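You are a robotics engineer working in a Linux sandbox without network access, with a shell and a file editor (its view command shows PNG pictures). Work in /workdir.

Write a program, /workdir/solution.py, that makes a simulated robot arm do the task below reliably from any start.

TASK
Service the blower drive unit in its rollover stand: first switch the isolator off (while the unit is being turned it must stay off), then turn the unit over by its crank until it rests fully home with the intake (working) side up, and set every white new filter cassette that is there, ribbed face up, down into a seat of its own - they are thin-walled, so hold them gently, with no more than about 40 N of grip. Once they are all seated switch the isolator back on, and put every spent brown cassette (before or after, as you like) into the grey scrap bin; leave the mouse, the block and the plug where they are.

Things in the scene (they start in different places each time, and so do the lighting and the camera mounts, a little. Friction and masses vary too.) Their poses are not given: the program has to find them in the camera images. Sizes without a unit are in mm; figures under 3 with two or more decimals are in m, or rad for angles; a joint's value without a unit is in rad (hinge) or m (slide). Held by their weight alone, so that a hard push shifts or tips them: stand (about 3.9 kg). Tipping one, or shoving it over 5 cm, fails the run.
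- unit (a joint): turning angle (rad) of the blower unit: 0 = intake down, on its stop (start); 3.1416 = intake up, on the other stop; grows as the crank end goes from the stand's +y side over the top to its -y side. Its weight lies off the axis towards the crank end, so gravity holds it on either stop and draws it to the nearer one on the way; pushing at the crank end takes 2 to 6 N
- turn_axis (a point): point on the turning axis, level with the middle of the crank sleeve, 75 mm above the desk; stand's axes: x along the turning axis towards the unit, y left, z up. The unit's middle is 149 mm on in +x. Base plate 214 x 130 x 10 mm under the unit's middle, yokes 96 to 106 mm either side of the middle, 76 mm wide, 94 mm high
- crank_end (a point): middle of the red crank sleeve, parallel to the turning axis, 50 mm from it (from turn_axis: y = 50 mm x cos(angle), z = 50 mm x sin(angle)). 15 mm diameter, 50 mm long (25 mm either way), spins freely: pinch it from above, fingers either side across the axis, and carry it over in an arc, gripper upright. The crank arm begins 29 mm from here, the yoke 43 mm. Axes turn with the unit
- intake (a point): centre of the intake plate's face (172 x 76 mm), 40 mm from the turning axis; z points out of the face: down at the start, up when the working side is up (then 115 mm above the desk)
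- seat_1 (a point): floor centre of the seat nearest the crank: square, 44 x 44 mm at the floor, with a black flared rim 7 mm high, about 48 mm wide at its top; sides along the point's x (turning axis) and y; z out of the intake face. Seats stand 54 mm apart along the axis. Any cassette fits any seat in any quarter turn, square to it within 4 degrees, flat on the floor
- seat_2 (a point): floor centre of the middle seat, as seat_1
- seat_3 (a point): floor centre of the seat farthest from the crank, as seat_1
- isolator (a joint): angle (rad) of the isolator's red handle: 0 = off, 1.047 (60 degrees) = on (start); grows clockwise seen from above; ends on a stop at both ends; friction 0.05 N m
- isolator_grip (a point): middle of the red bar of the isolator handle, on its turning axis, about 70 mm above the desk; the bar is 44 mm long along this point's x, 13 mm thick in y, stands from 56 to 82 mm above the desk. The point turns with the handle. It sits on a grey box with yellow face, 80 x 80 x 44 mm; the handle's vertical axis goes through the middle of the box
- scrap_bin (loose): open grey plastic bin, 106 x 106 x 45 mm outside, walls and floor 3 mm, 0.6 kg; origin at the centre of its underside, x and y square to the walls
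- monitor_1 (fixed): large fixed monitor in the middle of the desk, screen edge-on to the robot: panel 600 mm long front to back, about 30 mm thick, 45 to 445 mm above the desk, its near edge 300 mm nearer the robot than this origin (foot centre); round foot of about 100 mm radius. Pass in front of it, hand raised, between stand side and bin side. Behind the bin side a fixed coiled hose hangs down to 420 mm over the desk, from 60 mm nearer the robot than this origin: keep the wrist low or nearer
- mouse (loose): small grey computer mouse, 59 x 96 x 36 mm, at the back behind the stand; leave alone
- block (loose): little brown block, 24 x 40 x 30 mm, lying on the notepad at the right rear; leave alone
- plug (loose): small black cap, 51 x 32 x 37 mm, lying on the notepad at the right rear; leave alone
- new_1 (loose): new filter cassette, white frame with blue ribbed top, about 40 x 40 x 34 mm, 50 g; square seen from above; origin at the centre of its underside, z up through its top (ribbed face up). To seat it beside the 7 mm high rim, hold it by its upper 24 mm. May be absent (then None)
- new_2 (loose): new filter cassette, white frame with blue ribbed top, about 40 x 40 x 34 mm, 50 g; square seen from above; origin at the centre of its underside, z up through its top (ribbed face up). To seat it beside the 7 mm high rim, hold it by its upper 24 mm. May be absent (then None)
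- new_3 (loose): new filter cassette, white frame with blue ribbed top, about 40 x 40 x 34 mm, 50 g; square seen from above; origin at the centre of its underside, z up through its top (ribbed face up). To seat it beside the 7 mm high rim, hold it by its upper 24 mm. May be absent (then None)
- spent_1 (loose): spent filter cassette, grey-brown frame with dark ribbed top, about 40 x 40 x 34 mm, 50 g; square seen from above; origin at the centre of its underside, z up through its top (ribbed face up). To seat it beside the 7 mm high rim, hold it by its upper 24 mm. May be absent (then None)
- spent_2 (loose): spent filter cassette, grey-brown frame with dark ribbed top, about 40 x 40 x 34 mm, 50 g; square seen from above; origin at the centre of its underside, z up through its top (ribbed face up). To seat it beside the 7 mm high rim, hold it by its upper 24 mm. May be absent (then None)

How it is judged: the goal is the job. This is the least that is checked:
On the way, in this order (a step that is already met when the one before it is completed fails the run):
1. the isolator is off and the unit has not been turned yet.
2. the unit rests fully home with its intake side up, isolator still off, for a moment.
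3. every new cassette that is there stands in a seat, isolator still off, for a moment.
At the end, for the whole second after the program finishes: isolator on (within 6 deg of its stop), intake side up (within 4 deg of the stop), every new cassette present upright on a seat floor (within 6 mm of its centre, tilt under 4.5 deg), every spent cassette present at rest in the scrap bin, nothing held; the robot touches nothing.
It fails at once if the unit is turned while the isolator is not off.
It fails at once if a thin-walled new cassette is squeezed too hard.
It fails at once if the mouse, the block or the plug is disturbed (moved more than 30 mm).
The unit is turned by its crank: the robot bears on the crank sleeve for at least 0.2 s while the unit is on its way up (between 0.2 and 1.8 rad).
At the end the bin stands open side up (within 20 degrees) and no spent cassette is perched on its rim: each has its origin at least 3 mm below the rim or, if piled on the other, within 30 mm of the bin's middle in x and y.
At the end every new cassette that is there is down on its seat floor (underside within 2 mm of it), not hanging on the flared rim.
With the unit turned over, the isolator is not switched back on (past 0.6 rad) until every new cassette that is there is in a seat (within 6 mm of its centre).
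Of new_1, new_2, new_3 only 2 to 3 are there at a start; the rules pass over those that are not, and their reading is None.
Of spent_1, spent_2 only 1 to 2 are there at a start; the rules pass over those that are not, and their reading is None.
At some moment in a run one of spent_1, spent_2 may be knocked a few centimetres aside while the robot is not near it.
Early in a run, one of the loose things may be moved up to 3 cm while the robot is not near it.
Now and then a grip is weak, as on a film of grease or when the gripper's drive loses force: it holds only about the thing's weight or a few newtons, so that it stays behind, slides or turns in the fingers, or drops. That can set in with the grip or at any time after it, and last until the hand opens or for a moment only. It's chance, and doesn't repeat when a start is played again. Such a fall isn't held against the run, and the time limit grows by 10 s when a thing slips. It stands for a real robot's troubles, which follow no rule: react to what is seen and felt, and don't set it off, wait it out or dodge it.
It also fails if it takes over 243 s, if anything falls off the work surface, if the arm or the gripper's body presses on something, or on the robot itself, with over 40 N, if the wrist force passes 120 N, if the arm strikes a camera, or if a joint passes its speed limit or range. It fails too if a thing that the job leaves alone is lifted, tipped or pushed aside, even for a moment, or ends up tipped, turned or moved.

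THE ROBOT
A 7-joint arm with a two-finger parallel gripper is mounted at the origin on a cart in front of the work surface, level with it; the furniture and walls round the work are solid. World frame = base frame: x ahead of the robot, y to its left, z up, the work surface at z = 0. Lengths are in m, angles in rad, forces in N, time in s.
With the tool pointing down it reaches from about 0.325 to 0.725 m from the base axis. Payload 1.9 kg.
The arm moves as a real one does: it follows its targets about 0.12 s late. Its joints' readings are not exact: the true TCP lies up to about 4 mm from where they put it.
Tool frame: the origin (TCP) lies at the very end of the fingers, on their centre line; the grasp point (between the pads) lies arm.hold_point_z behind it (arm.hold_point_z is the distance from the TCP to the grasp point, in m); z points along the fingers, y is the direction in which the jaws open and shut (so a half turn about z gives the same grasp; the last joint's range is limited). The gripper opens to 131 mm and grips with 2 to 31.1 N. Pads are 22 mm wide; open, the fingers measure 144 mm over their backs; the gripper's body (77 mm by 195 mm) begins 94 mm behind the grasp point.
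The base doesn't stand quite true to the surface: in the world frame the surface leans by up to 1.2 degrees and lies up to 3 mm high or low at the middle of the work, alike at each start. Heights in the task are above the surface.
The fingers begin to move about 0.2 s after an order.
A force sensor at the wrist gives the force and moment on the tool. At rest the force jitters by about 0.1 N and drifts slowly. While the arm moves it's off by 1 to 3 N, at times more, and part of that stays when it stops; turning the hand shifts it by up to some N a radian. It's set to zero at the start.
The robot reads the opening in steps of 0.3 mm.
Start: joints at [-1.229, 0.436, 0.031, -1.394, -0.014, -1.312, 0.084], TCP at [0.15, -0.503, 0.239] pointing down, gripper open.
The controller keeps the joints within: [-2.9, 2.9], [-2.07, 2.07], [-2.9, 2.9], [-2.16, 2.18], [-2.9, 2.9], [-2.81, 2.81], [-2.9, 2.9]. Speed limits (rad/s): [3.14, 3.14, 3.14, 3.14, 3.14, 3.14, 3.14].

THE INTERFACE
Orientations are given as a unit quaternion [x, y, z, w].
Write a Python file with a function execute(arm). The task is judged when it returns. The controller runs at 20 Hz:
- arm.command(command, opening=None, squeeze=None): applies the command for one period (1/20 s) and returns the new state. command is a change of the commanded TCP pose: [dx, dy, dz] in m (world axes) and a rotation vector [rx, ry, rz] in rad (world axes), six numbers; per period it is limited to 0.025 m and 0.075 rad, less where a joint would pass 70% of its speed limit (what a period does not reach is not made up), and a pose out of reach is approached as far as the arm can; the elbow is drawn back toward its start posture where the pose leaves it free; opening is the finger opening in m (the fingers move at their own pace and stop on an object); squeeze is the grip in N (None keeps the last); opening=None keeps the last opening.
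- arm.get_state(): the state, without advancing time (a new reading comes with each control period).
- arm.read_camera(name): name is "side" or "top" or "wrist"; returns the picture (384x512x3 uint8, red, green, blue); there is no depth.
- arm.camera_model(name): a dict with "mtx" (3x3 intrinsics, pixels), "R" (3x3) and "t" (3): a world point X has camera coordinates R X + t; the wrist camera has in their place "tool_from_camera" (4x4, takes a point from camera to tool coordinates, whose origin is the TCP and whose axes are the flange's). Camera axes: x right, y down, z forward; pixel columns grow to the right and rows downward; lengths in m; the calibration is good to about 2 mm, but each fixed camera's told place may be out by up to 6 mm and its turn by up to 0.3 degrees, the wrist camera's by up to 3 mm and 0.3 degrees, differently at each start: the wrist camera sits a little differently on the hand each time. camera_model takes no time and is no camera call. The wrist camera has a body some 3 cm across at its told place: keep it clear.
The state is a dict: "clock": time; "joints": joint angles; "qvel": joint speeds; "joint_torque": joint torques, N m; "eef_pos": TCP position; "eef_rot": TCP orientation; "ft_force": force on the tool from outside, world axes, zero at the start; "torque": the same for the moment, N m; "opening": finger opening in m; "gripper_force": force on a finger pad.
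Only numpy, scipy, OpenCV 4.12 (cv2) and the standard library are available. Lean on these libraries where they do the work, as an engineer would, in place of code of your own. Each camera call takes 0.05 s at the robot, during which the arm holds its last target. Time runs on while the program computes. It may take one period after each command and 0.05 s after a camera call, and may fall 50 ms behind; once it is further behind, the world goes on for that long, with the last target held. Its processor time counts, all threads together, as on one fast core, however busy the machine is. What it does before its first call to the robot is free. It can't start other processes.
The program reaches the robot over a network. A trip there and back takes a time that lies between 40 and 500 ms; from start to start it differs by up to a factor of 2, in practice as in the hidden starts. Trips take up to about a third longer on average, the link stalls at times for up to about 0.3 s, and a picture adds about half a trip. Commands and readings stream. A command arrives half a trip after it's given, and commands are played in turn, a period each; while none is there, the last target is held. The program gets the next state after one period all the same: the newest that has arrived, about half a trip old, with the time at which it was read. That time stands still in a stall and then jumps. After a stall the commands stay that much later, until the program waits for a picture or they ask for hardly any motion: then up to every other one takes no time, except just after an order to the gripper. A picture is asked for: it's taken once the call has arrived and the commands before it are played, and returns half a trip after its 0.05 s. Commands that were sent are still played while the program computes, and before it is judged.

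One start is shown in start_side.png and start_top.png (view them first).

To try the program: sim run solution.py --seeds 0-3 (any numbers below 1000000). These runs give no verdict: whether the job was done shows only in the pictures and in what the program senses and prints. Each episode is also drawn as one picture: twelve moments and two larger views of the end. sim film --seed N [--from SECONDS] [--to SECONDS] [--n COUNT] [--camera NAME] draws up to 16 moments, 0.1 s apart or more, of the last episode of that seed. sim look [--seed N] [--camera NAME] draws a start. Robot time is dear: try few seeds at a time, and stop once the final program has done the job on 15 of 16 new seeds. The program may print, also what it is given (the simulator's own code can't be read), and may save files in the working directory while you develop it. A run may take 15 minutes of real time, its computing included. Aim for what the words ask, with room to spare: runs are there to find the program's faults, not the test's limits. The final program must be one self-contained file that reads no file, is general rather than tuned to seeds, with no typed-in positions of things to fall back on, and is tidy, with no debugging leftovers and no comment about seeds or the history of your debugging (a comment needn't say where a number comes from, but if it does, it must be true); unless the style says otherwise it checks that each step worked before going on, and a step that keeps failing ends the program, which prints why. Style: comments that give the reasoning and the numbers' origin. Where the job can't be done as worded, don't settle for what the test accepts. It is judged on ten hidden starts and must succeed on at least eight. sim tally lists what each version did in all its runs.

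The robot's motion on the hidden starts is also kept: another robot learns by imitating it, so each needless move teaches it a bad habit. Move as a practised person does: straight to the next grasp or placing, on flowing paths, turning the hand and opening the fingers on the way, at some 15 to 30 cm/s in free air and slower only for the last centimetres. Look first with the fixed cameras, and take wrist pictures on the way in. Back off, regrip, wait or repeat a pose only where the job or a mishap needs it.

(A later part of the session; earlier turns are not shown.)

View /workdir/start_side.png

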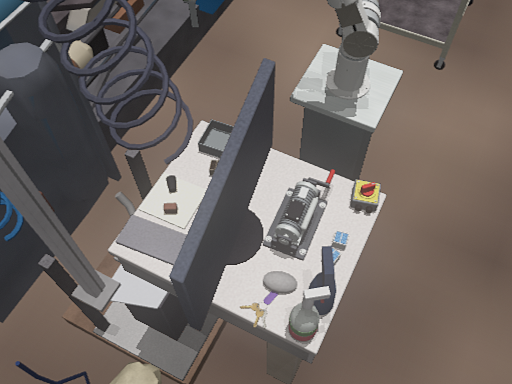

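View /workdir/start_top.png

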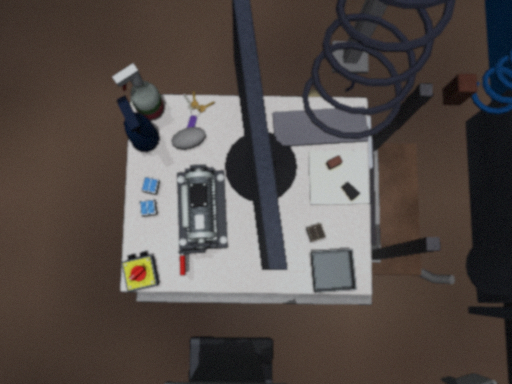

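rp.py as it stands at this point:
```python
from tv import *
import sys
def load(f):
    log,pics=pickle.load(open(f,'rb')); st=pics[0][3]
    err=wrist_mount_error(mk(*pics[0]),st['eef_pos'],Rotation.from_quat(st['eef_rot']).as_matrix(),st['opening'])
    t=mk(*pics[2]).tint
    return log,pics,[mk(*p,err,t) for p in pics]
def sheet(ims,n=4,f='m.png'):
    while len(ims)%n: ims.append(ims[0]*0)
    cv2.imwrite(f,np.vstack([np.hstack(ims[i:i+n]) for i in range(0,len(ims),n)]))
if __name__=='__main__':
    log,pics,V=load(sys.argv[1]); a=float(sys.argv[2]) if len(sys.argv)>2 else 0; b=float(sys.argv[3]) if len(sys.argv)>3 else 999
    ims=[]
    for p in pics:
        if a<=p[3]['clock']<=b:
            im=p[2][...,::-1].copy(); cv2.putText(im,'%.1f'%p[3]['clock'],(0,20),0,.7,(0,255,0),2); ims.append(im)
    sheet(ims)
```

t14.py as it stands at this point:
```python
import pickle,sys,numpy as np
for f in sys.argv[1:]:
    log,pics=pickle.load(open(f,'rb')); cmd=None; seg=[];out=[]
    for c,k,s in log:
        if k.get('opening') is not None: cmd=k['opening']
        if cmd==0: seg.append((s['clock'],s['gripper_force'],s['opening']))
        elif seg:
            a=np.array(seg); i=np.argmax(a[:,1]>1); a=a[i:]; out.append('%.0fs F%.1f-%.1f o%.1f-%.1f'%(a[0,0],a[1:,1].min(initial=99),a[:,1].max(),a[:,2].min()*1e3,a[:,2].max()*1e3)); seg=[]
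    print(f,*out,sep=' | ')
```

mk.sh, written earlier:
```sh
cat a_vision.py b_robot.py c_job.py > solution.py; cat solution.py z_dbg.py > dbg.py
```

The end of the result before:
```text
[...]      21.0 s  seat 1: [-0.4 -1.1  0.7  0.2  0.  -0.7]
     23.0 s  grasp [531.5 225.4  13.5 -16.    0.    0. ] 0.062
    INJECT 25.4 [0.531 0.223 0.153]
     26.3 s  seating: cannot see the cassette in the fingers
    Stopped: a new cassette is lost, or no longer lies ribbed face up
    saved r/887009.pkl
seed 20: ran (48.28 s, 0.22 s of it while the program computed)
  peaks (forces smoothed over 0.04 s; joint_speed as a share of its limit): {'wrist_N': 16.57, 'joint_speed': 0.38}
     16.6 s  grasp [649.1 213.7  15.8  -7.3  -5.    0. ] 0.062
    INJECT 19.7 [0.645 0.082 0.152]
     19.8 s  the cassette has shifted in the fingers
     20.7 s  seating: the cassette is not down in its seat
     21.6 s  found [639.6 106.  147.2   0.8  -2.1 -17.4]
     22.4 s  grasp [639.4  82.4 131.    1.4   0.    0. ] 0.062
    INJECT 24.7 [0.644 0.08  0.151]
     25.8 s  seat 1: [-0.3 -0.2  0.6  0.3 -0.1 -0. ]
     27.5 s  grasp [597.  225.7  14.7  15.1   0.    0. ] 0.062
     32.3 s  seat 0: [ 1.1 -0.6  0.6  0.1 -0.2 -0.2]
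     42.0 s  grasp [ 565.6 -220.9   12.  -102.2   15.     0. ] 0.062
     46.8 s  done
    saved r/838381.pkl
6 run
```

```bash
cd /workdir; python3 - <<'E'
from rp import *
ims=[]
for f in ('973725','826503','886391','887009'):
    log,pics,V=load(f'r/{f}.pkl'); ims+=[p[2][...,::-1] for p in pics[-5:-1]]
sheet(ims)
import glob
L=[cv2.imread(sorted(glob.glob(f'pics/film_*_{s}.png'))[-1])[675:,600:][80:330,100:350] for s in (15,17,18,19)]
cv2.imwrite('m2.png',np.hstack([cv2.resize(i,None,fx=2,fy=2) for i in L]))
E
```

View /workdir/m.png

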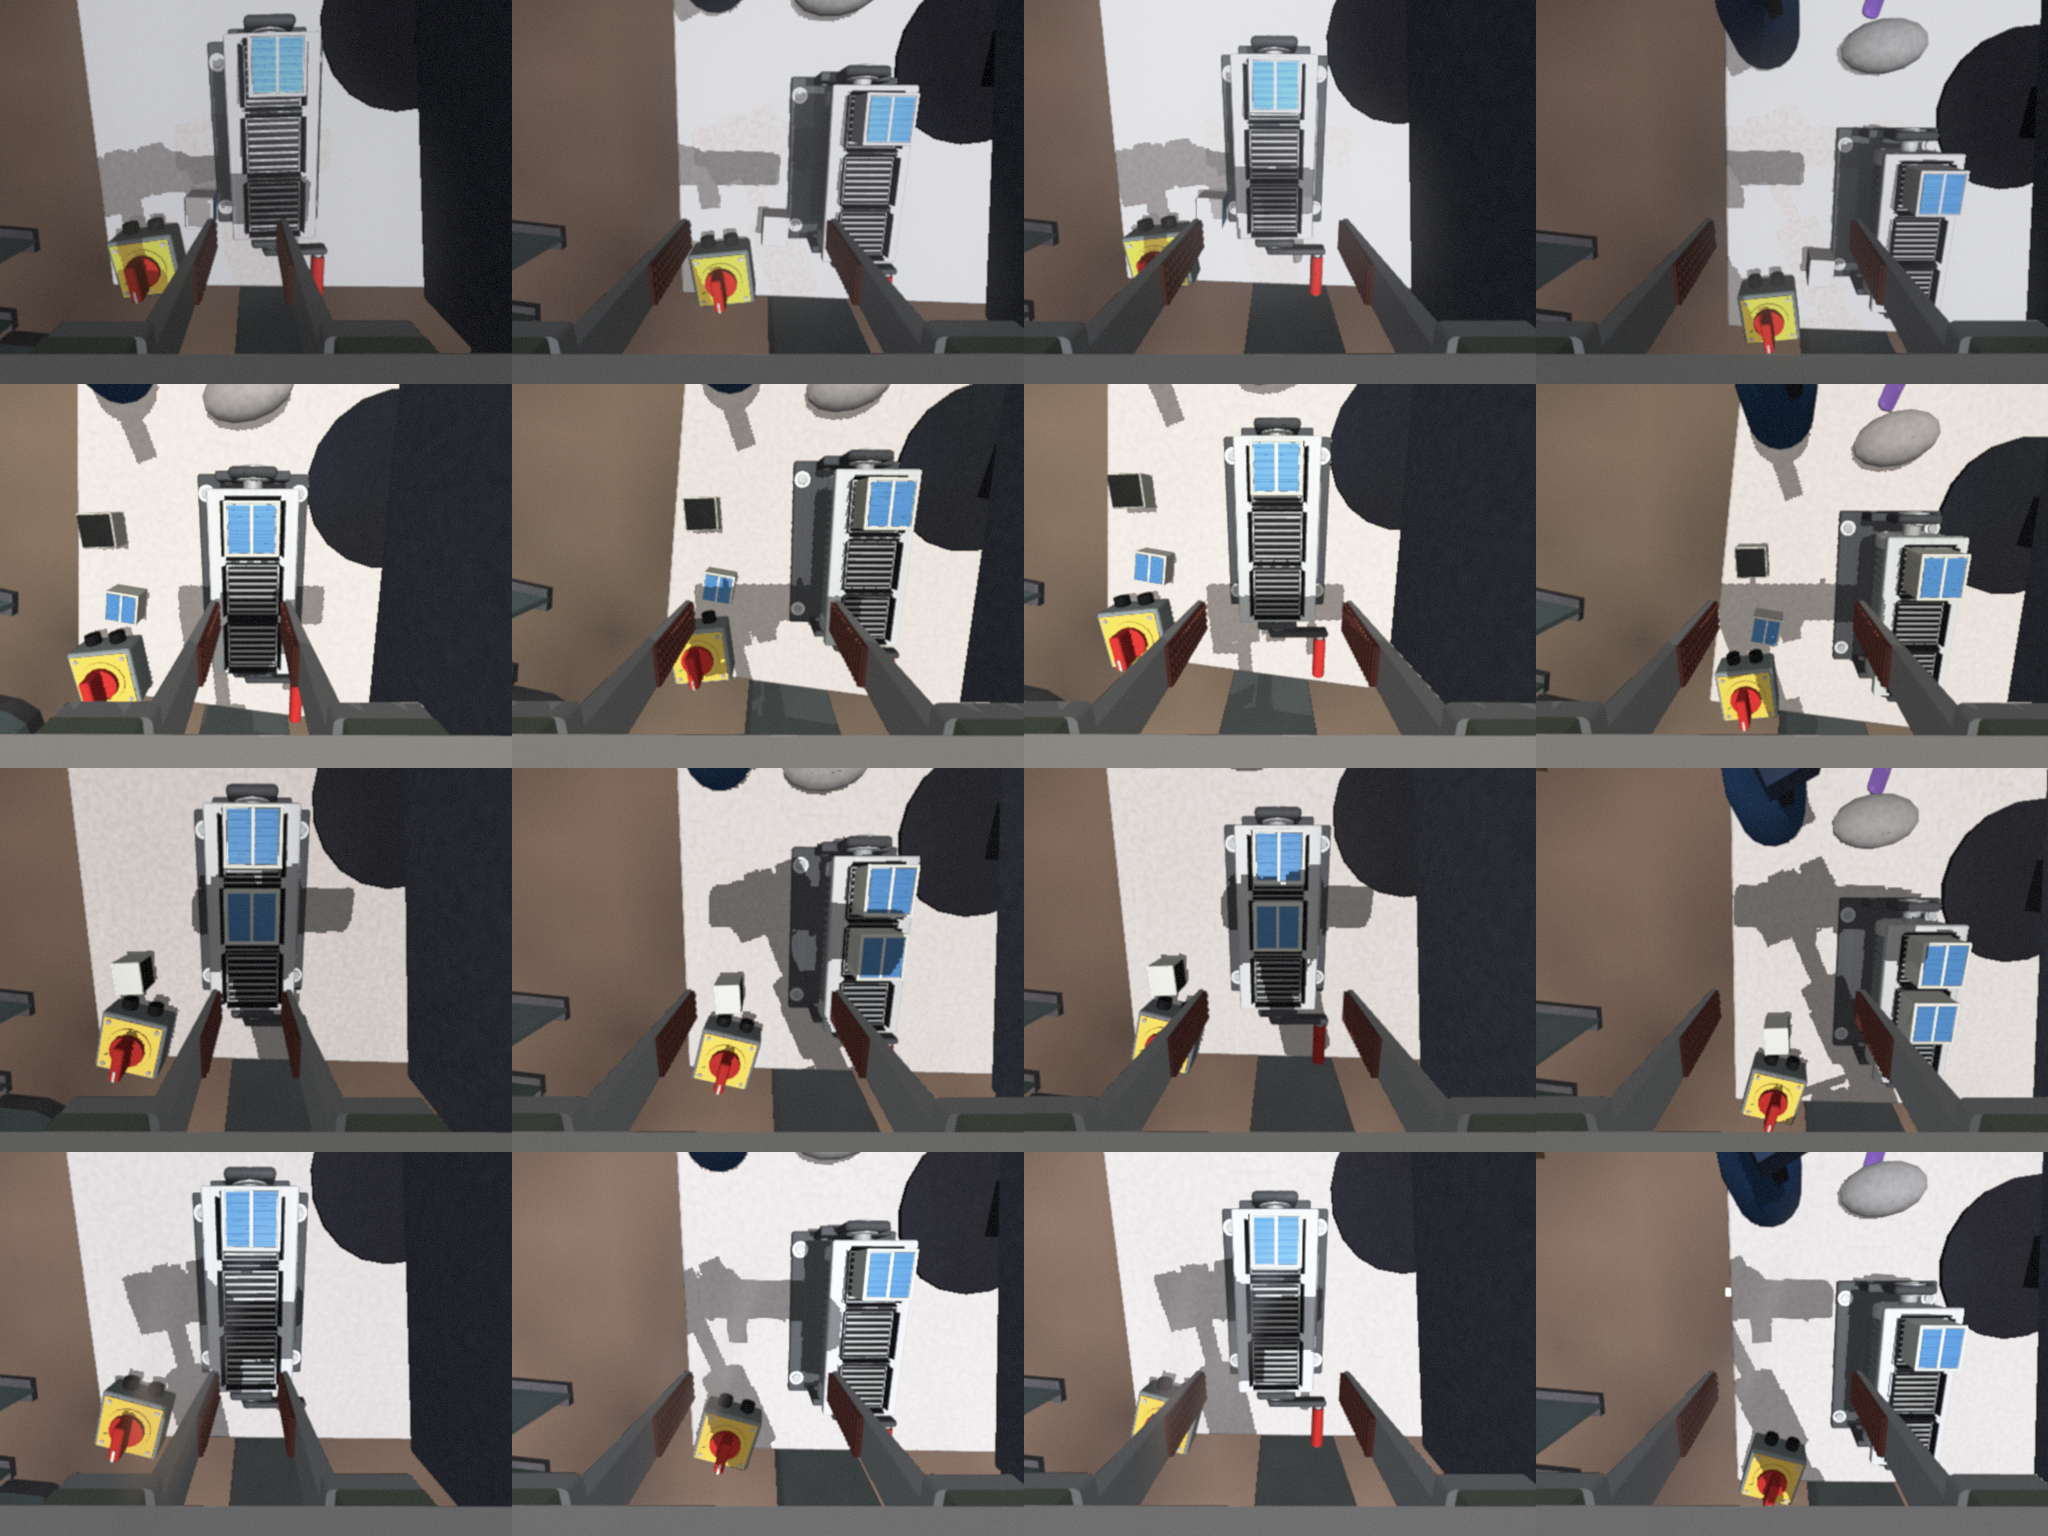

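```bash
cd /workdir; python3 - <<'E'
import pickle,numpy as np,glob
np.set_printoptions(precision=1,suppress=True)
log,pics=pickle.load(open('r/826503.pkl','rb'))
for c,k,s in log:
    if 10.9<s['clock']<13.6 and round(s['clock']*20)%2: print(round(s['clock'],2),s['eef_pos']*1e3,s['ft_force'],round(s['gripper_force'],1),round(s['opening']*1e3,1))
E
python3 t14.py r/*.pkl | tr '|' '\n' | grep -E "F[0-9]\.|pkl" | tr '\n' ' '; python3 - <<'E'
from rp import *
ims=[]
for f,i,c in (('826503',-4,(190,130)),('826503',-3,(105,105)),('886391',-5,(135,205)),('886391',-3,(145,205)),('973725',-5,(200,205)),('973725',-3,(190,210))):
    log,pics,V=load(f'r/{f}.pkl'); ims.append(cv2.resize(pics[i][2][c[1]-40:c[1]+40,c[0]-40:c[0]+40,::-1],None,fx=6,fy=6,interpolation=0))
    v=V[i]; print([(F(b.pose),b.length,b.width) for b in v.blobs(-v.val,(-.3,),.034,(.025,.045),(.025,.045))])
sheet(ims,3)
E
```

View /workdir/m.png

```text
10.97 [444.4 117.3  74.9] [ 0.8  0.9 -6.2] 20.0 14.4
11.06 [444.4 113.6  82.2] [ 1.1  1.  -6.2] 20.0 14.4
11.17 [444.4 107.9  89.8] [ 0.6  0.5 -7.6] 20.0 14.4
11.25 [444.5 102.8  94.7] [-0.8  0.6 -7.9] 20.0 14.4
11.36 [444.6  95.5 100.1] [-1.7  1.8 -1.3] 1.8 15.4
11.47 [444.9  88.3 104.8] [-3.7  4.   0.3] 2.0 16.4
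11.55 [445.7  79.4 106.5] [-4.   3.  -0.4] 1.6 16.4
11.66 [447.   69.7 107. ] [-3.4  1.8  0.6] 20.4 15.7
11.77 [448.   63.4 107.4] [-3.6  7.8  7.8] 21.4 15.7
11.86 [449.4  56.2 107.1] [-5.7  8.5 19.3] 23.0 16.0
11.97 [450.7  48.4 105.2] [-7.2  9.7 24.6] 23.4 17.0
12.07 [451.3  41.5  98.6] [-2.3  5.7 11.7] 26.4 18.3
12.17 [450.6  38.7  95.1] [-0.7  4.6  2.6] 23.6 19.0
12.26 [450.3  39.4  95.4] [ 4.2  0.8 -7.8] 23.7 19.0
12.36 [446.7  49.5  98.9] [ 3.3 -2.3 -9.5] 17.1 18.0
12.47 [444.   59.8 103. ] [ 0.2 -0.2 -7.9] 18.4 16.7
12.57 [444.4  63.8 105. ] [-0.8 -0.6 -7.6] 18.0 16.0
12.67 [444.5  63.9 105.3] [-0.6 -2.2 -8.6] 18.0 16.0
12.76 [448.1  65.6 108. ] [ 0.6 -0.3  1.6] 0.0 24.9
12.87 [447.7  66.1 107.8] [-0.2 -0.2 -0.4] 0.0 38.3
12.97 [447.9  66.4 108.1] [-0.2 -0.2  0.3] 0.0 39.9
13.07 [447.   68.7 107.4] [-0.1 -1.1  1. ] 0.0 39.9
13.15 [446.   75.6 106.8] [-0.1 -1.2  0.6] 0.0 39.9
13.26 [444.6  87.6 106.4] [-0.5 -6.   0.9] 1.9 39.9
13.37 [445.8 111.4 106.6] [-0.3  1.4 -1.7] 0.0 39.9
13.47 [445.5 119.6 106.7] [-0.3 -0.7  0.9] 0.0 39.9
r/1501.pkl  r/795737.pkl   17s F3.6-20.0 o39.9-39.9   23s F4.5-20.0 o39.9-39.9  r/826503.pkl   11s F1.6-26.4 o15.7-19.0   17s F0.7-20.6 o13.7-16.4   30s F0.0-20.0 o25.5-41.9 r/834685.pkl  r/838381.pkl   18s F3.4-20.0 o39.9-39.9   20s F0.0-20.0 o39.9-41.9  r/886391.pkl   18s F0.0-20.0 o37.3-41.9   23s F4.4-20.0 o39.9-41.2   38s F0.0-0.0 o40.2-41.9 r/887009.pkl   12s F1.1-20.1 o14.4-16.0   26s F0.0-20.0 o38.3-41.9 r/921312.pkl  r/927013.pkl  r/927527.pkl  r/927810.pkl  r/936883.pkl   30s F0.0-20.0 o1.3-39.9   39s F2.5-15.5 o13.1-13.4  r/944089.pkl  r/947022.pkl  r/951582.pkl  r/954314.pkl  r/963192.pkl  r/966189.pkl   24s F3.5-20.0 o39.9-39.9   30s F4.6-20.0 o39.9-39.9  r/969388.pkl   26s F0.0-0.0 o23.5-40.9  r/973725.pkl   21s F0.0-0.0 o23.5-41.9   26s F0.0-0.0 o1.3-41.9 r/987714.pkl  r/990573.pkl  [(array([619.8, 244.2,  35.4,  10.7]), 0.033649757504463196, 0.03351861238479614)]
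[(array([621.1, 245.7,  35.4, -79.6]), 0.034328680485486984, 0.033606160432100296)]
[(array([470.1, 364. ,  32.9,  -5. ]), 0.04363960400223732, 0.043374475091695786)]
[]
[]
[]
```

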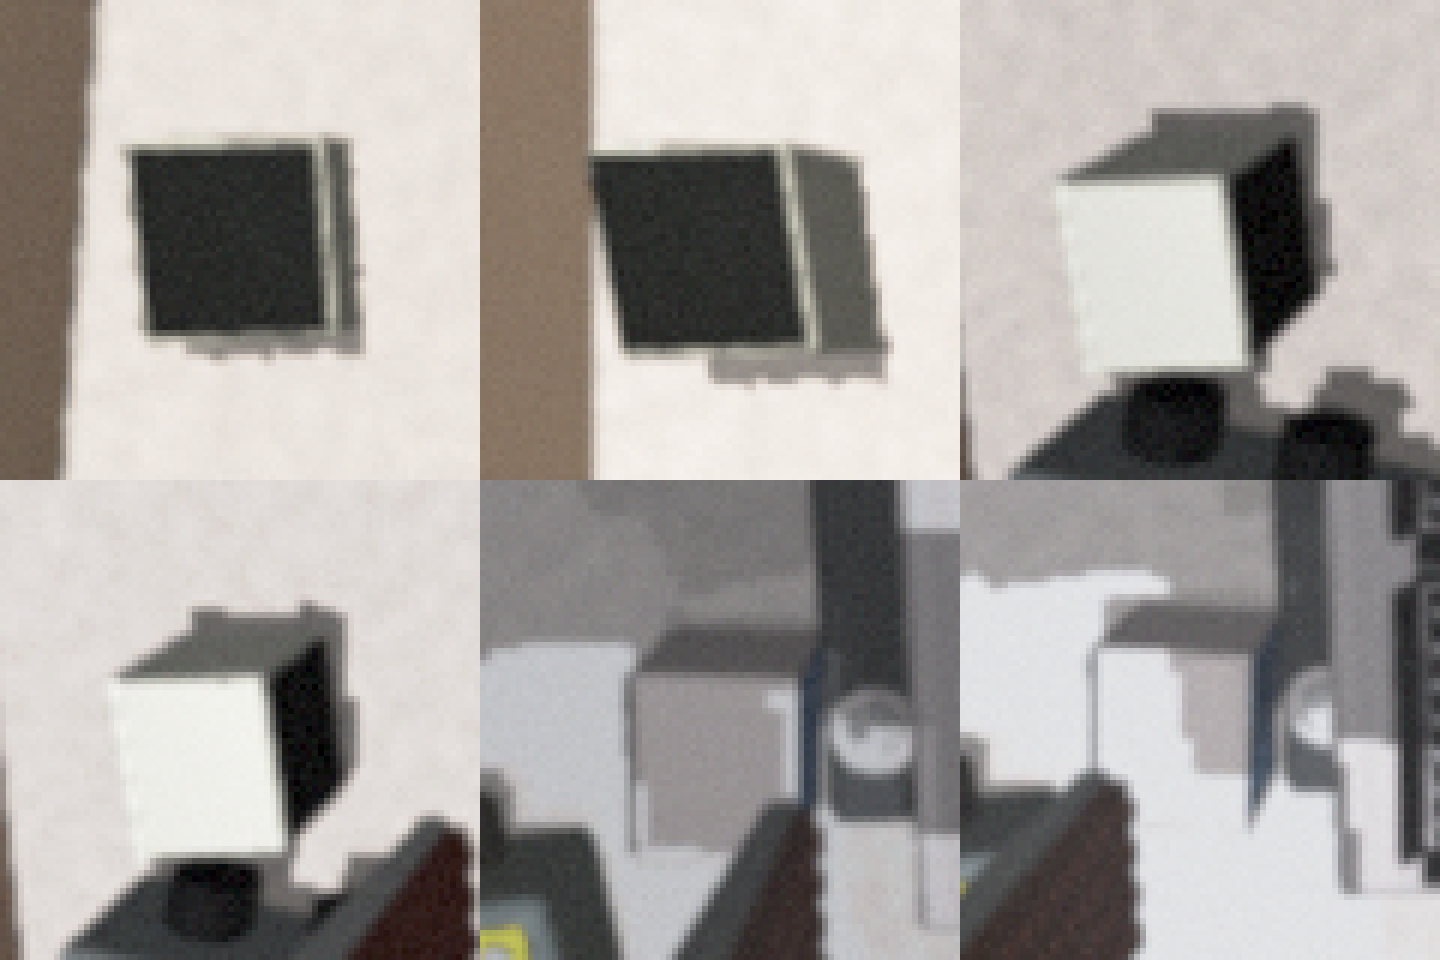

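```bash
cd /workdir; sh mk.sh; wc -l a_vision.py b_robot.py c_job.py; cat c_job.py
```

```bash
cd /workdir; cat a_vision.py
```

```bash
cd /workdir; cat b_robot.py z_dbg.py
```

```text
  515 a_vision.py
  274 b_robot.py
  513 c_job.py
 1302 total


# ------------------------------------------------------------------ the job

TRIES = 4
CASSETTE_GRIP = 20.0            # half of what a new cassette stands, 40 times its weight
CASSETTE_SPAN = (0.030, 0.050)  # openings that mean a cassette is held; 34 mm if on its side
HOVER = 0.042                   # of the fingertips over a cassette, for the picture before a pick
BAR_OPENING = 0.040             # for the isolator's bar and the crank sleeve
BAR_SPAN = (0.010, 0.021)
# Yaws of the hand at a cassette, on each side of the monitor: the camera never faces it.
STAND_SIDE_YAWS, BIN_SIDE_YAWS = (-55 * DEG, 135 * DEG), (-140 * DEG, 50 * DEG)


def seen(thing, what):
    if thing is None:
        raise StepFailed(f"cannot see {what}")
    return thing


class Job:
    """What is known about the scene, and the steps of the job."""

    def __init__(self, arm):
        self.robot = Robot(arm)
        view = self.robot.top_view()
        self.monitor = seen(find_monitor(view), "the monitor")
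        self.isolator = seen(find_isolator(view), "the isolator")
        self.sleeve = seen(find_sleeve(view), "the crank")
        self.bottle = find_bottle(view, self.monitor)
        self.new = find_new(view)
        self.new_count = len(self.new)
        self.intake = raised(shifted(self.sleeve, CRANK_TO_MIDDLE, -CRANK_R), INTAKE_H)
        self.seated = set()  # seat numbers: -1 nearest the crank, 0, 1 farthest
        self.spent, self.binned, self.keepsakes, self.bin = [], [], [], None
        self.top_error = np.zeros(6)

    def say(self, text):
        print(f"{self.robot.state['clock']:5.1f} s  {text}")

    def seat(self, number):
        return shifted(self.intake, number * SEAT_PITCH)

    def obstacles(self, other_than=None):
        """Everything the hand must keep clear of, but for the cassette at `other_than`."""
        hose = pose_at((self.monitor[0] + 0.09, self.monitor[1] - 0.25), 0.0)
        things = [
            # The monitor is known from the top camera only, hence its wide margin.
            box(self.monitor, MONITOR_L, MONITOR_W, MONITOR_LOW, MONITOR_TOP, 0.018),
            box(hose, 0.3, 0.4, 0.42, 1.0, 0.01),
            box(self.isolator, 0.080, 0.080, 0, ISOLATOR_H, 0.003),
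            box(shifted(self.isolator, 0.046), 0.016, 0.050, 0, 0.035, 0.002),  # cable glands
            box(self.isolator, 0.050, 0.030, 0, HANDLE_TOP, 0.004),
            box(self.intake, 0.214, 0.130, 0, 0.012, 0.002),
            box(self.intake, 0.214, 0.076, 0, 0.094, 0.003),
            box(self.intake, 0.172, 0.076, 0, INTAKE_H, 0.003),
            box(self.intake, 0.160, RIM_OUTER_W, 0, INTAKE_H + RIM_H, 0.003)]
        things += [box(self.seat(n), CASSETTE_W, CASSETTE_W, 0, INTAKE_H + CASSETTE_H, 0.005)
                   for n in self.seated]
        things += [box(top, CASSETTE_W, CASSETTE_W, 0, height_of(top), 0.003)
                   for top in self.new + self.spent + self.binned
                   if other_than is None or apart(top, other_than) > 0.025]
        things += [box(blob.pose, blob.length, blob.width, 0, 0.040, 0.012)
                   for blob in self.keepsakes]
        if self.bottle is not None:
            # Triangulated in wrist pictures: 0.26 m tall, its head 25 mm out over the foot
            # as the top camera places that.
            things.append(box(shifted(self.bottle, 0.045), 0.140, 0.110, 0, 0.26, 0.010))
        if self.bin is not None:
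            things += [box(shifted(self.bin + [0, 0, 0, k * QUARTER, 0, 0], (BIN_W - BIN_WALL) / 2),
                           BIN_WALL, BIN_W, 0, BIN_H, 0.004) for k in range(4)]
        return things

    def past_monitor(self, goal):
        """Waypoints round the monitor's near edge, from the hand's side to that of `goal`.

        The hand reaches up to 0.10 m from the TCP, whichever way it is turned. So near the
        base, the elbow stays within its range only with the hand raised to 0.25 m.
        """
        start, edge = self.robot.target, shifted(self.monitor, -MONITOR_L / 2)
        way = np.sign(goal[1] - start[1])
        return [pose_at((edge[0] - 0.125, edge[1] + way * side), 0.25,
                        *(start[3:] + share * (goal[3:] - start[3:])))
                for side, share in ((-0.10, 0.35), (0.10, 0.65))]

    def route(self, *waypoints):
        """The waypoints of a move on one side of the monitor, bent round it where need be."""
        return steer_clear([self.robot.target, *waypoints], 0.062, self.obstacles()[0])[1:]

    def rise(self, height):
        """The waypoint straight above the hand, at least `height` above the desk."""
        hand = self.robot.target
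        return raised(hand, max(height, height_of(hand)))

    def attempt(self, what, step, recover=None):
        """Run `step` until it gets through. After a mishap, let go and `recover`."""
        for tries_left in reversed(range(TRIES)):
            try:
                return step()
            except StepFailed as trouble:
                self.say(f"{what}: {trouble}")
                if self.robot.opening < 0.05:
                    self.robot.open(max(self.robot.opening + 0.012, BAR_OPENING))
                if not tries_left:
                    raise StepFailed(f"{what} failed {TRIES} times, last because {trouble}")
            if recover is not None:
                recover()

    # -------------------------------------------------------------- isolator

    def over_handle(self, angle, height):
        return pose_at(self.isolator, height, self.isolator[3] - angle)

    def turn_handle(self, start, goal, way_in=()):
        """Pinch the bar at angle `start` and turn it onto its stop at `goal`."""
        robot = self.robot
        robot.move(*way_in, self.over_handle(start, 0.062), slow_for=0.015, opening=BAR_OPENING)
        if not robot.close(15.0, BAR_SPAN):
            raise StepFailed("the fingers missed the bar")
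        before = robot.state["torque"][2]
        # Three degrees past the stop the pads give a little, and the stop is felt as about
        # 0.3 N m against the handle's friction of 0.05.
        way = 1 if goal else -1
        robot.move(self.over_handle(goal + way * 3 * DEG, 0.062), slow_for=0.02)
        robot.settle()
        felt = way * (robot.state["torque"][2] - before)
        robot.open(BAR_OPENING)
        view = robot.wrist_view()
        face = find_isolator(view)
        angle = handle_angle(view, self.isolator if face is None else face)
        self.say(f"handle: stop felt {felt:.2f} N m, seen at "
                 + ("no angle" if angle is None else f"{angle / DEG:.0f} deg"))
        # The line reads to about 4 degrees; if the stop was felt too, less certainty will do.
        tolerance = (10 if felt > 0.12 else 3) * DEG
        if not (felt > 0.12 if angle is None else way * (goal - angle) < tolerance):
            raise StepFailed("the handle is not on its stop")

    def switch_off(self):
        hover = self.over_handle(HANDLE_TRAVEL, 0.12)
        self.robot.move(*self.past_monitor(hover), hover, radius=0.12, opening=BAR_OPENING)
        rough = self.isolator
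        self.attempt("switching off", lambda: self.switch_by_sight(0.0))
        # The isolator has now been seen by both cameras, which tells the top one's error.
        self.top_error[:2] = (rough - self.isolator)[:2]
        for pose in (self.monitor, self.sleeve, self.intake, self.bottle, *self.new):
            if pose is not None:
                pose -= self.top_error

    def switch_by_sight(self, goal):
        self.robot.move(self.rise(0.12), opening=BAR_OPENING)
        view = self.robot.look()
        self.isolator = seen(find_isolator(view), "the isolator")
        angle = seen(handle_angle(view, self.isolator), "the line on the isolator's handle")
        # On a stop the box tells the angle better than the line does.
        stop = min((0.0, HANDLE_TRAVEL), key=lambda end: abs(end - angle))
        self.turn_handle(stop if abs(stop - angle) < 10 * DEG else angle, goal)

    def switch_on(self):
        try:
            # The box is fixed and the handle is where it was left, so no picture is needed.
            self.turn_handle(0.0, HANDLE_TRAVEL, [self.rise(0.17), self.over_handle(0.0, 0.17)])
        except StepFailed as trouble:
            self.say(f"switching on: {trouble}")
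            self.robot.open(BAR_OPENING)
            self.attempt("switching on", lambda: self.switch_by_sight(HANDLE_TRAVEL))

    # -------------------------------------------------------------- crank

    def on_crank(self, angle, roll=0.0):
        """Hand pose that has the sleeve 15 mm up between the pads at a crank angle."""
        hand = shifted(self.sleeve, 0.0, CRANK_R * (np.cos(angle) - 1))
        hand[2] += CRANK_R * np.sin(angle)
        hand[5] = roll
        hand[:3] += 0.015 * hand_axes(hand)[:, 2]
        return hand

    def turn_unit(self):
        robot = self.robot
        robot.move(self.rise(0.11), pose_at(self.sleeve, 0.11, self.sleeve[3]), opening=BAR_OPENING)
        view = robot.look()
        sleeve = find_sleeve(view, self.sleeve)
        if sleeve is not None:
            self.sleeve = sleeve
            self.crank_over()
        self.inspect_intake()

    def crank_over(self):
        robot = self.robot
        # At the far stop the hand's housing comes near the monitor. The sleeve spins freely,
        # so the hand can lean away by as little as it takes.
        leaning = [(self.on_crank(np.pi, -lean * DEG), BAR_OPENING) for lean in range(0, 21, 2)]
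        roll = roomiest(leaning, self.obstacles()[:1], 0.14)[0][5]
        robot.move(self.on_crank(0.0), slow_for=0.015)
        if not robot.close(20.0, BAR_SPAN):
            raise StepFailed("the fingers missed the crank")
        arc = [self.on_crank(share * np.pi, share * roll) for share in np.linspace(0, 1, 25)[1:]]
        if not robot.move(*arc, speed=0.09, slow_for=0.012,
                          until=lambda: robot.opening < BAR_SPAN[0]):
            # Gravity takes the unit to one stop or the other; the next picture shows which.
            raise StepFailed("the crank slipped out of the fingers")
        robot.open(BAR_OPENING)

    def inspect_intake(self):
        """From above the seats, check that the unit is home and measure where they are."""
        guess = raised(shifted(self.sleeve, CRANK_TO_MIDDLE, -CRANK_R), INTAKE_H)
        # With the TCP 45 mm short of the middle seat, the camera sees all three between the fingers.
        self.robot.move(self.rise(0.15), raised(shifted(guess, -0.045), 0.17), opening=0.075)
        view = self.robot.look()
        self.intake = seen(find_intake(view, guess), "the intake side lying face up")
        self.say(f"intake {np.round((self.intake - guess)[:4] * [1e3, 1e3, 1e3, 1 / DEG], 1)} from guess")
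        return view

    # -------------------------------------------------------------- cassettes

    def holding(self):
        return CASSETTE_SPAN[0] < self.robot.opening < CASSETTE_SPAN[1]

    def plan_grasp(self, top, wanted_yaw, safe):
        # A new cassette must come up square to go into its seat; a spent one need not.
        yaws, roll_cost = (STAND_SIDE_YAWS, 5) if left_of(self.monitor, top) > 0 else (BIN_SIDE_YAWS, 2)
        return roomiest(cassette_grasps(top, yaws, wanted_yaw, roll_cost), self.obstacles(top), safe)

    def pick(self, loose, top, measure, wanted_yaw, safe):
        """Go to the cassette thought to be at `top`, measure it on the way in and grip it.

        `loose` is the list that `top` is taken out of. `safe` is the height from which the
        fingertips clear everything on the way. Returns the place of the cassette's top in
        the hand's axes.
        """
        robot = self.robot
        loose[:] = [pose for pose in loose if pose is not top]

        hand, opening = self.plan_grasp(top, wanted_yaw, safe)
        hover = raised(hand, height_of(top) + HOVER)
        over = [self.rise(safe), raised(hand, max(safe, height_of(hover)))]
        if apart(hand, robot.target) < 0.03:
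            over = []
        robot.move(*self.route(*over, hover), radius=0.06, opening=opening)
        top = seen(measure(robot.look(), top), "the cassette where it was")
        hand, opening = self.plan_grasp(top, hand[3], safe)
        self.say(f"grasp {np.round(hand * [1e3, 1e3, 1e3, 1 / DEG, 1 / DEG, 1 / DEG], 1)} {opening}")
        # Be in line before the fingertips pass its top, even if it has been moved.
        above = raised(hand, height_of(hand) + GRIP_DEPTH + 0.010)
        robot.move(*self.route(above), hand, radius=0.01, slow_for=GRIP_DEPTH + 0.004, opening=opening)
        if not robot.close(CASSETTE_GRIP, CASSETTE_SPAN):
            raise StepFailed("the fingers did not close on the cassette")
        ahead, _, up = (top - hand)[:3] @ axes(hand)
        return np.array([ahead, 0.0, up])  # the jaws centre it between them

    def carry(self, *waypoints):
        if not self.robot.move(*waypoints, until=lambda: not self.holding()):
            raise StepFailed("the cassette slipped out of the fingers")

    def set_down(self, hand, rim, way_in=()):
        """Lower the held cassette to `hand`, slowly past a `rim`, until it is felt to stand.

        Returns how far above `hand` that was. The arm gives about 1 mm for 5 N, so the last
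        millimetres are slow enough for the late force reading to stop it below 10 N.
        """
        robot = self.robot
        free = [robot.force[2]]

        def pressed(by):
            """The sensor's zero wanders as the arm moves, so it is taken on the way down."""
            if robot.pose[2] > hand[2] + rim + 0.010:
                free.append(robot.force[2])
            return robot.force[2] - np.median(free[-9:]) > by or not self.holding()

        in_line, just_short = (hand + np.r_[gap * UP, 0, 0, 0] for gap in (rim + 0.008, 0.0005))
        # While the arm moves the sensor is out by up to 3 N.
        if robot.move(*way_in, in_line, just_short, slow_for=rim + 0.008, until=lambda: pressed(7)):
            for _ in range(14):
                if pressed(2.5):
                    break
                robot.step(robot.target - np.r_[0.0003 * UP, 0, 0, 0])
        if not self.holding():
            raise StepFailed("the cassette slipped out of the fingers")
        free = np.median(free[-9:])
        self.say(f"down: {robot.force[2] - free:.1f} N at {1e3 * (robot.pose[2] - hand[2]):.1f} mm, side {np.round(robot.force[:2], 1)}")
        return robot.pose[2] - hand[2]

    # -------------------------------------------------------------- new cassettes

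    def seat_top(self, number):
        return raised(self.seat(number), INTAKE_H + CASSETTE_H)

    def is_seated(self, top, number):
        """A cassette with one edge on the rim leans 9 degrees and stands 3.5 mm high."""
        off = top - self.seat_top(number)
        return apart(off, (0, 0)) < 0.0055 and off[2] < 0.0025 and np.hypot(*off[4:]) < 4.5 * DEG

    def measure_new(self, view, top):
        on_desk = height_of(top) < CASSETTE_H + 0.003
        rough = nearest(find_new(view, height_of(top)), top, 0.042)
        return None if rough is None else fit_ribs(view, rough, ON_THE_DESK if on_desk else ANY_WAY)

    def held_cassette(self, in_hand):
        """Pose of the top of the new cassette in the fingers, from a wrist picture.

        Seeing cassette and seat with the same camera cancels what is left of its error.
        """
        view, hand = self.robot.look(), self.robot.pose
        expected = np.r_[hand[:3] + axes(hand) @ in_hand, hand[3], 0, 0]
        rough = nearest(find_new(view, height_of(expected)), expected, 0.03)
        guess = expected if rough is None else np.r_[rough[:3], expected[3:]]
        held = seen(fit_ribs(view, guess, ANY_WAY, (7, 4, 2)), "the cassette in the fingers")
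        self.say(f"held {np.round((held - expected) * [1e3, 1e3, 1e3, 1 / DEG, 1 / DEG, 1 / DEG], 1)} open {self.robot.opening:.4f}")
        if abs(held[2] - expected[2]) > 0.003 or np.hypot(*held[4:]) > 4 * DEG:
            self.say("the cassette has shifted in the fingers")
            return held
        # Height and tilt are known better from the pick than from one small square.
        return fit_ribs(view, np.r_[held[:2], expected[2:]], (0.004, 0.004, 0, 0, 0, 0), (3, 2))

    def seat_next(self):
        """Seat one new cassette.

        The farthest goes first, so that the hand's housing need not come down beside one
        that is already seated; but one that has fallen on the intake goes before all.
        """
        robot = self.robot
        top = max(self.new, key=lambda pose: pose[0] + 10 * height_of(pose))
        free = sorted({-1, 0, 1} - self.seated)
        if height_of(top) < INTAKE_H:
            free = free[len(self.new) - 1:]  # leave nearer seats for the others
        number = min(free, key=lambda n: apart(self.seat(n), top))
        seat = self.seat_top(number)
        in_hand = self.pick(self.new, top, self.measure_new, seat[3],
                            max(height_of(top), height_of(seat)) + 0.015)

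        # The jaws close across the row of seats, where no neighbour is in their way.
        place = np.r_[seat[:4], robot.target[4:]]
        place[:3] -= axes(place) @ in_hand
        lift = height_of(place) + (CASSETTE_H if self.seated else RIM_H) + 0.014
        self.carry(self.rise(lift), raised(place, lift))

        held = seen(self.held_cassette(in_hand), "the cassette in the fingers")
        turn, hand = axes(seat) @ axes(held).T, robot.pose
        place = pose_of(seat[:3] + turn @ (hand - held)[:3], turn @ axes(hand))
        if np.abs(place[4:]).max() > 35 * DEG:
            place = np.r_[seat[:3] + (hand - held)[:3], hand[3:]]  # it will topple flat, or nearly
        self.set_down(place, RIM_H)
        robot.open(0.062)
        standing = fit_ribs(robot.wrist_view(), seat, (0.004, 0.004, 0.004, 4 * DEG, 6 * DEG, 6 * DEG))
        if standing is not None: self.say(f"seat {number}: {np.round((standing - seat) * [1e3, 1e3, 1e3, 1 / DEG, 1 / DEG, 1 / DEG], 1)}")
        if standing is None or not self.is_seated(standing, number):
            raise StepFailed("the cassette is not down in its seat")
        self.seated.add(number)

    def lost_new(self, view):
        """Pose of a blue top in the picture that is none of the cassettes accounted for."""
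        known = self.new + [self.seat_top(n) for n in self.seated]
        for height in (CASSETTE_H, INTAKE_H + CASSETTE_H + RIM_H / 2):
            for rough in find_new(view, height):
                top = fit_ribs(view, rough, ANY_WAY, (5, 3, 2))
                if top is None:
                    continue
                if height_of(top) < CASSETTE_H + 0.008 and np.hypot(*top[4:]) < 8 * DEG:
                    top = fit_ribs(view, raised(rough, CASSETTE_H), ON_THE_DESK)
                if top is not None and nearest(known, top, 0.028) is None:
                    return top
        return None

    def find_new_again(self):
        """After a mishap, find the cassette: from where the hand is, then from higher up."""
        if len(self.new) + len(self.seated) == self.new_count:
            return
        robot = self.robot
        here = self.rise(min(height_of(robot.target) + 0.04, 0.17))
        lookouts = [raised(shifted(self.intake, ahead, left), 0.20)
                    for ahead, left in ((-0.02, 0.10), (-0.045, 0.0), (0.04, 0.13), (-0.12, 0.10))]
        for way in [[here]] + [[self.rise(0.18), lookouts[0]]] + [[pose] for pose in lookouts[1:]]:
            robot.move(*way, opening=0.09)
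            top = self.lost_new(robot.look())
            if top is not None:
                break
        else:
            raise StepFailed("a new cassette is lost, or no longer lies ribbed face up")
        self.say(f"found {np.round(top * [1e3, 1e3, 1e3, 1 / DEG, 1 / DEG, 1 / DEG], 1)}")
        for number in {-1, 0, 1} - self.seated:
            if self.is_seated(top, number) and height_of(top) > INTAKE_H:
                self.seated.add(number)
                return
        self.new.append(top)

    def seat_all(self):
        while len(self.seated) < self.new_count:
            goal = len(self.seated) + 1
            self.attempt("seating", lambda: len(self.seated) >= goal or self.seat_next(),
                         self.find_new_again)

    # -------------------------------------------------------------- spent cassettes

    def in_bin(self, p):
        return np.abs((p - self.bin)[:3] @ axes(self.bin))[:2].max() < BIN_W / 2 - 0.012

    def update_spent(self, view):
        """Match the spent cassettes in a wrist picture to the known ones, which may be knocked."""
        for rough in find_spent(view, self.monitor):
            top = None if self.in_bin(rough) else fit_spent(view, rough)
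            if top is not None:
                yield top

    def go_to_bin_side(self):
        """Find bin and cassettes from the top, and cross over to look into the bin."""
        robot = self.robot
        view = robot.top_view()
        view.centre = view.centre - self.top_error[:3]
        self.spent = find_spent(view, self.monitor)
        self.keepsakes = find_keepsakes(view, self.monitor, self.spent)
        self.bin = seen(find_bin(view, shifted(self.monitor, -0.2, -0.24), 0.15, 0.003,
                                 np.arange(-40, 50, 5) * DEG), "the bin")
        first = seen(nearest(self.spent, robot.target, np.inf), "any spent cassette")
        hand = self.plan_grasp(first, robot.target[3], 0.1)[0]
        # Already turned for the first grasp, with the camera just beyond the bin's middle.
        lookout = pose_at(self.bin, 0.15, hand[3], np.clip(hand[4], 0, 10 * DEG))
        lookout[:2] -= (hand_axes(lookout) @ [0.04, 0.0, -0.177])[:2]
        robot.move(self.rise(0.11), *self.past_monitor(lookout), lookout, radius=0.12, opening=0.08)
        view = robot.look()
        old = self.bin
        self.bin = find_bin(view, self.bin, 0.026, 0.001, self.bin[3] + np.arange(-6, 7, 2) * DEG)
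        self.say(f"bin moved {np.round((self.bin - old)[:4] * [1e3, 1e3, 1e3, 1 / DEG], 1)}")
        self.match_spent(list(self.update_spent(view)))

    def match_spent(self, sighted, also=()):
        """Bring the known spent cassettes up to date, nearest pairs first: one may have been
        knocked. Returns the sightings of those in `also`, which are not in the list."""
        known = [*also, *self.spent]
        updated = [None] * len(also) + self.spent
        if sighted and known:
            distance = cdist(np.array(known)[:, :2], np.array(sighted)[:, :2])
            for i, j in zip(*linear_sum_assignment(np.sqrt(distance))):
                if distance[i, j] < 0.09:
                    updated[i] = sighted[j]
        self.spent[:] = updated[len(also):]
        return updated[:len(also)]

    def bin_places(self, in_hand):
        """Hand poses that stand the held cassette on the bin's floor, least turning first.

        Two go side by side, 23 mm either side of the middle, along the hand's x axis so
        that the fingers stay off the first one.
        """
        hand, places = self.robot.target, []
        sides = (-1, 1) if self.spent or self.binned else (0,)
        # A leaning hand may not get down between the walls, or so near the base. Then it
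        # lets go higher, or straightens up with the cassette askew in the fingers.
        for quarter, side, drop, lean in product((0, -1, 1), sides, (0.0, 0.01, 0.02), (1, 0.5, 0)):
            yaw = nearest_turn(self.bin[3], hand[3]) + quarter * QUARTER
            askew = (1 - lean) * np.abs(hand[4:]).sum() * CASSETTE_W / 2  # its corner dips so far
            top = shifted(pose_at(self.bin, BIN_WALL + CASSETTE_H + drop + askew, yaw), side * 0.023)
            place = np.r_[top[:4], lean * hand[4:]]
            place[:3] -= axes(place) @ in_hand
            if BIN_SIDE_YAWS[0] < yaw < BIN_SIDE_YAWS[1] and nearest(self.binned, top, 0.040) is None:
                places.append((0.02 * abs(yaw - hand[3]) + drop + 10 * askew, place))
        return [(place, 0.050) for _, place in sorted(places, key=lambda entry: entry[0])]

    def bin_next(self):
        robot = self.robot
        top = nearest(self.spent, robot.target, np.inf)
        lift = BIN_H + CASSETTE_H - GRIP_DEPTH + 0.018
        in_hand = self.pick(self.spent, top,
                            lambda view, at: self.match_spent(list(self.update_spent(view)), [at])[0],
                            nearest_turn(self.bin[3], robot.target[3]), lift)
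        place = roomiest(self.bin_places(in_hand), self.obstacles(), lift)[0]
        short = self.set_down(place, 0.0, self.route(self.rise(lift), raised(place, lift)))
        robot.open(0.050)
        if short > 0.008:
            raise StepFailed("the cassette did not go down into the bin")
        self.binned.append(pose_at(place[:3] + axes(place) @ in_hand, BIN_WALL + CASSETTE_H, place[3]))

    def find_spent_again(self):
        """After a mishap, find the cassette: from where the hand is, then from higher up."""
        if len(self.spent) + len(self.binned) == self.spent_count:
            return
        robot = self.robot
        lookouts = [pose_at(self.bin[:2] + [ahead, left], 0.14, -QUARTER)
                    for ahead, left in ((0.08, 0.0), (0.0, 0.02), (0.12, -0.05))]
        for way in [self.rise(0.11)] + lookouts:
            robot.move(*self.route(way), opening=0.10)
            view = robot.look()
            for rough in find_spent(view, self.monitor):
                if nearest(self.spent + self.binned, rough, 0.025) is None:
                    top = rough if self.in_bin(rough) else fit_spent(view, rough)
                    if top is None:
                        continue
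                    self.say(f"found {np.round(top * [1e3, 1e3, 1e3, 1 / DEG, 1 / DEG, 1 / DEG], 1)}")
                    (self.binned if self.in_bin(top) else self.spent).append(top)
                    return
        raise StepFailed("a spent cassette is lost")

    def bin_all(self):
        self.go_to_bin_side()
        self.spent_count = len(self.spent)
        while len(self.binned) < self.spent_count:
            goal = len(self.binned) + 1
            self.attempt("binning", lambda: len(self.binned) >= goal or self.bin_next(),
                         self.find_spent_again)

    def run(self):
        self.switch_off()
        self.attempt("turning the unit", self.turn_unit)
        self.seat_all()
        self.switch_on()
        self.bin_all()
        self.robot.move(self.rise(0.10))
        self.say("done")


def execute(arm):
    try:
        Job(arm).run()
    except StepFailed as trouble:
        print(f"Stopped: {trouble}")
```

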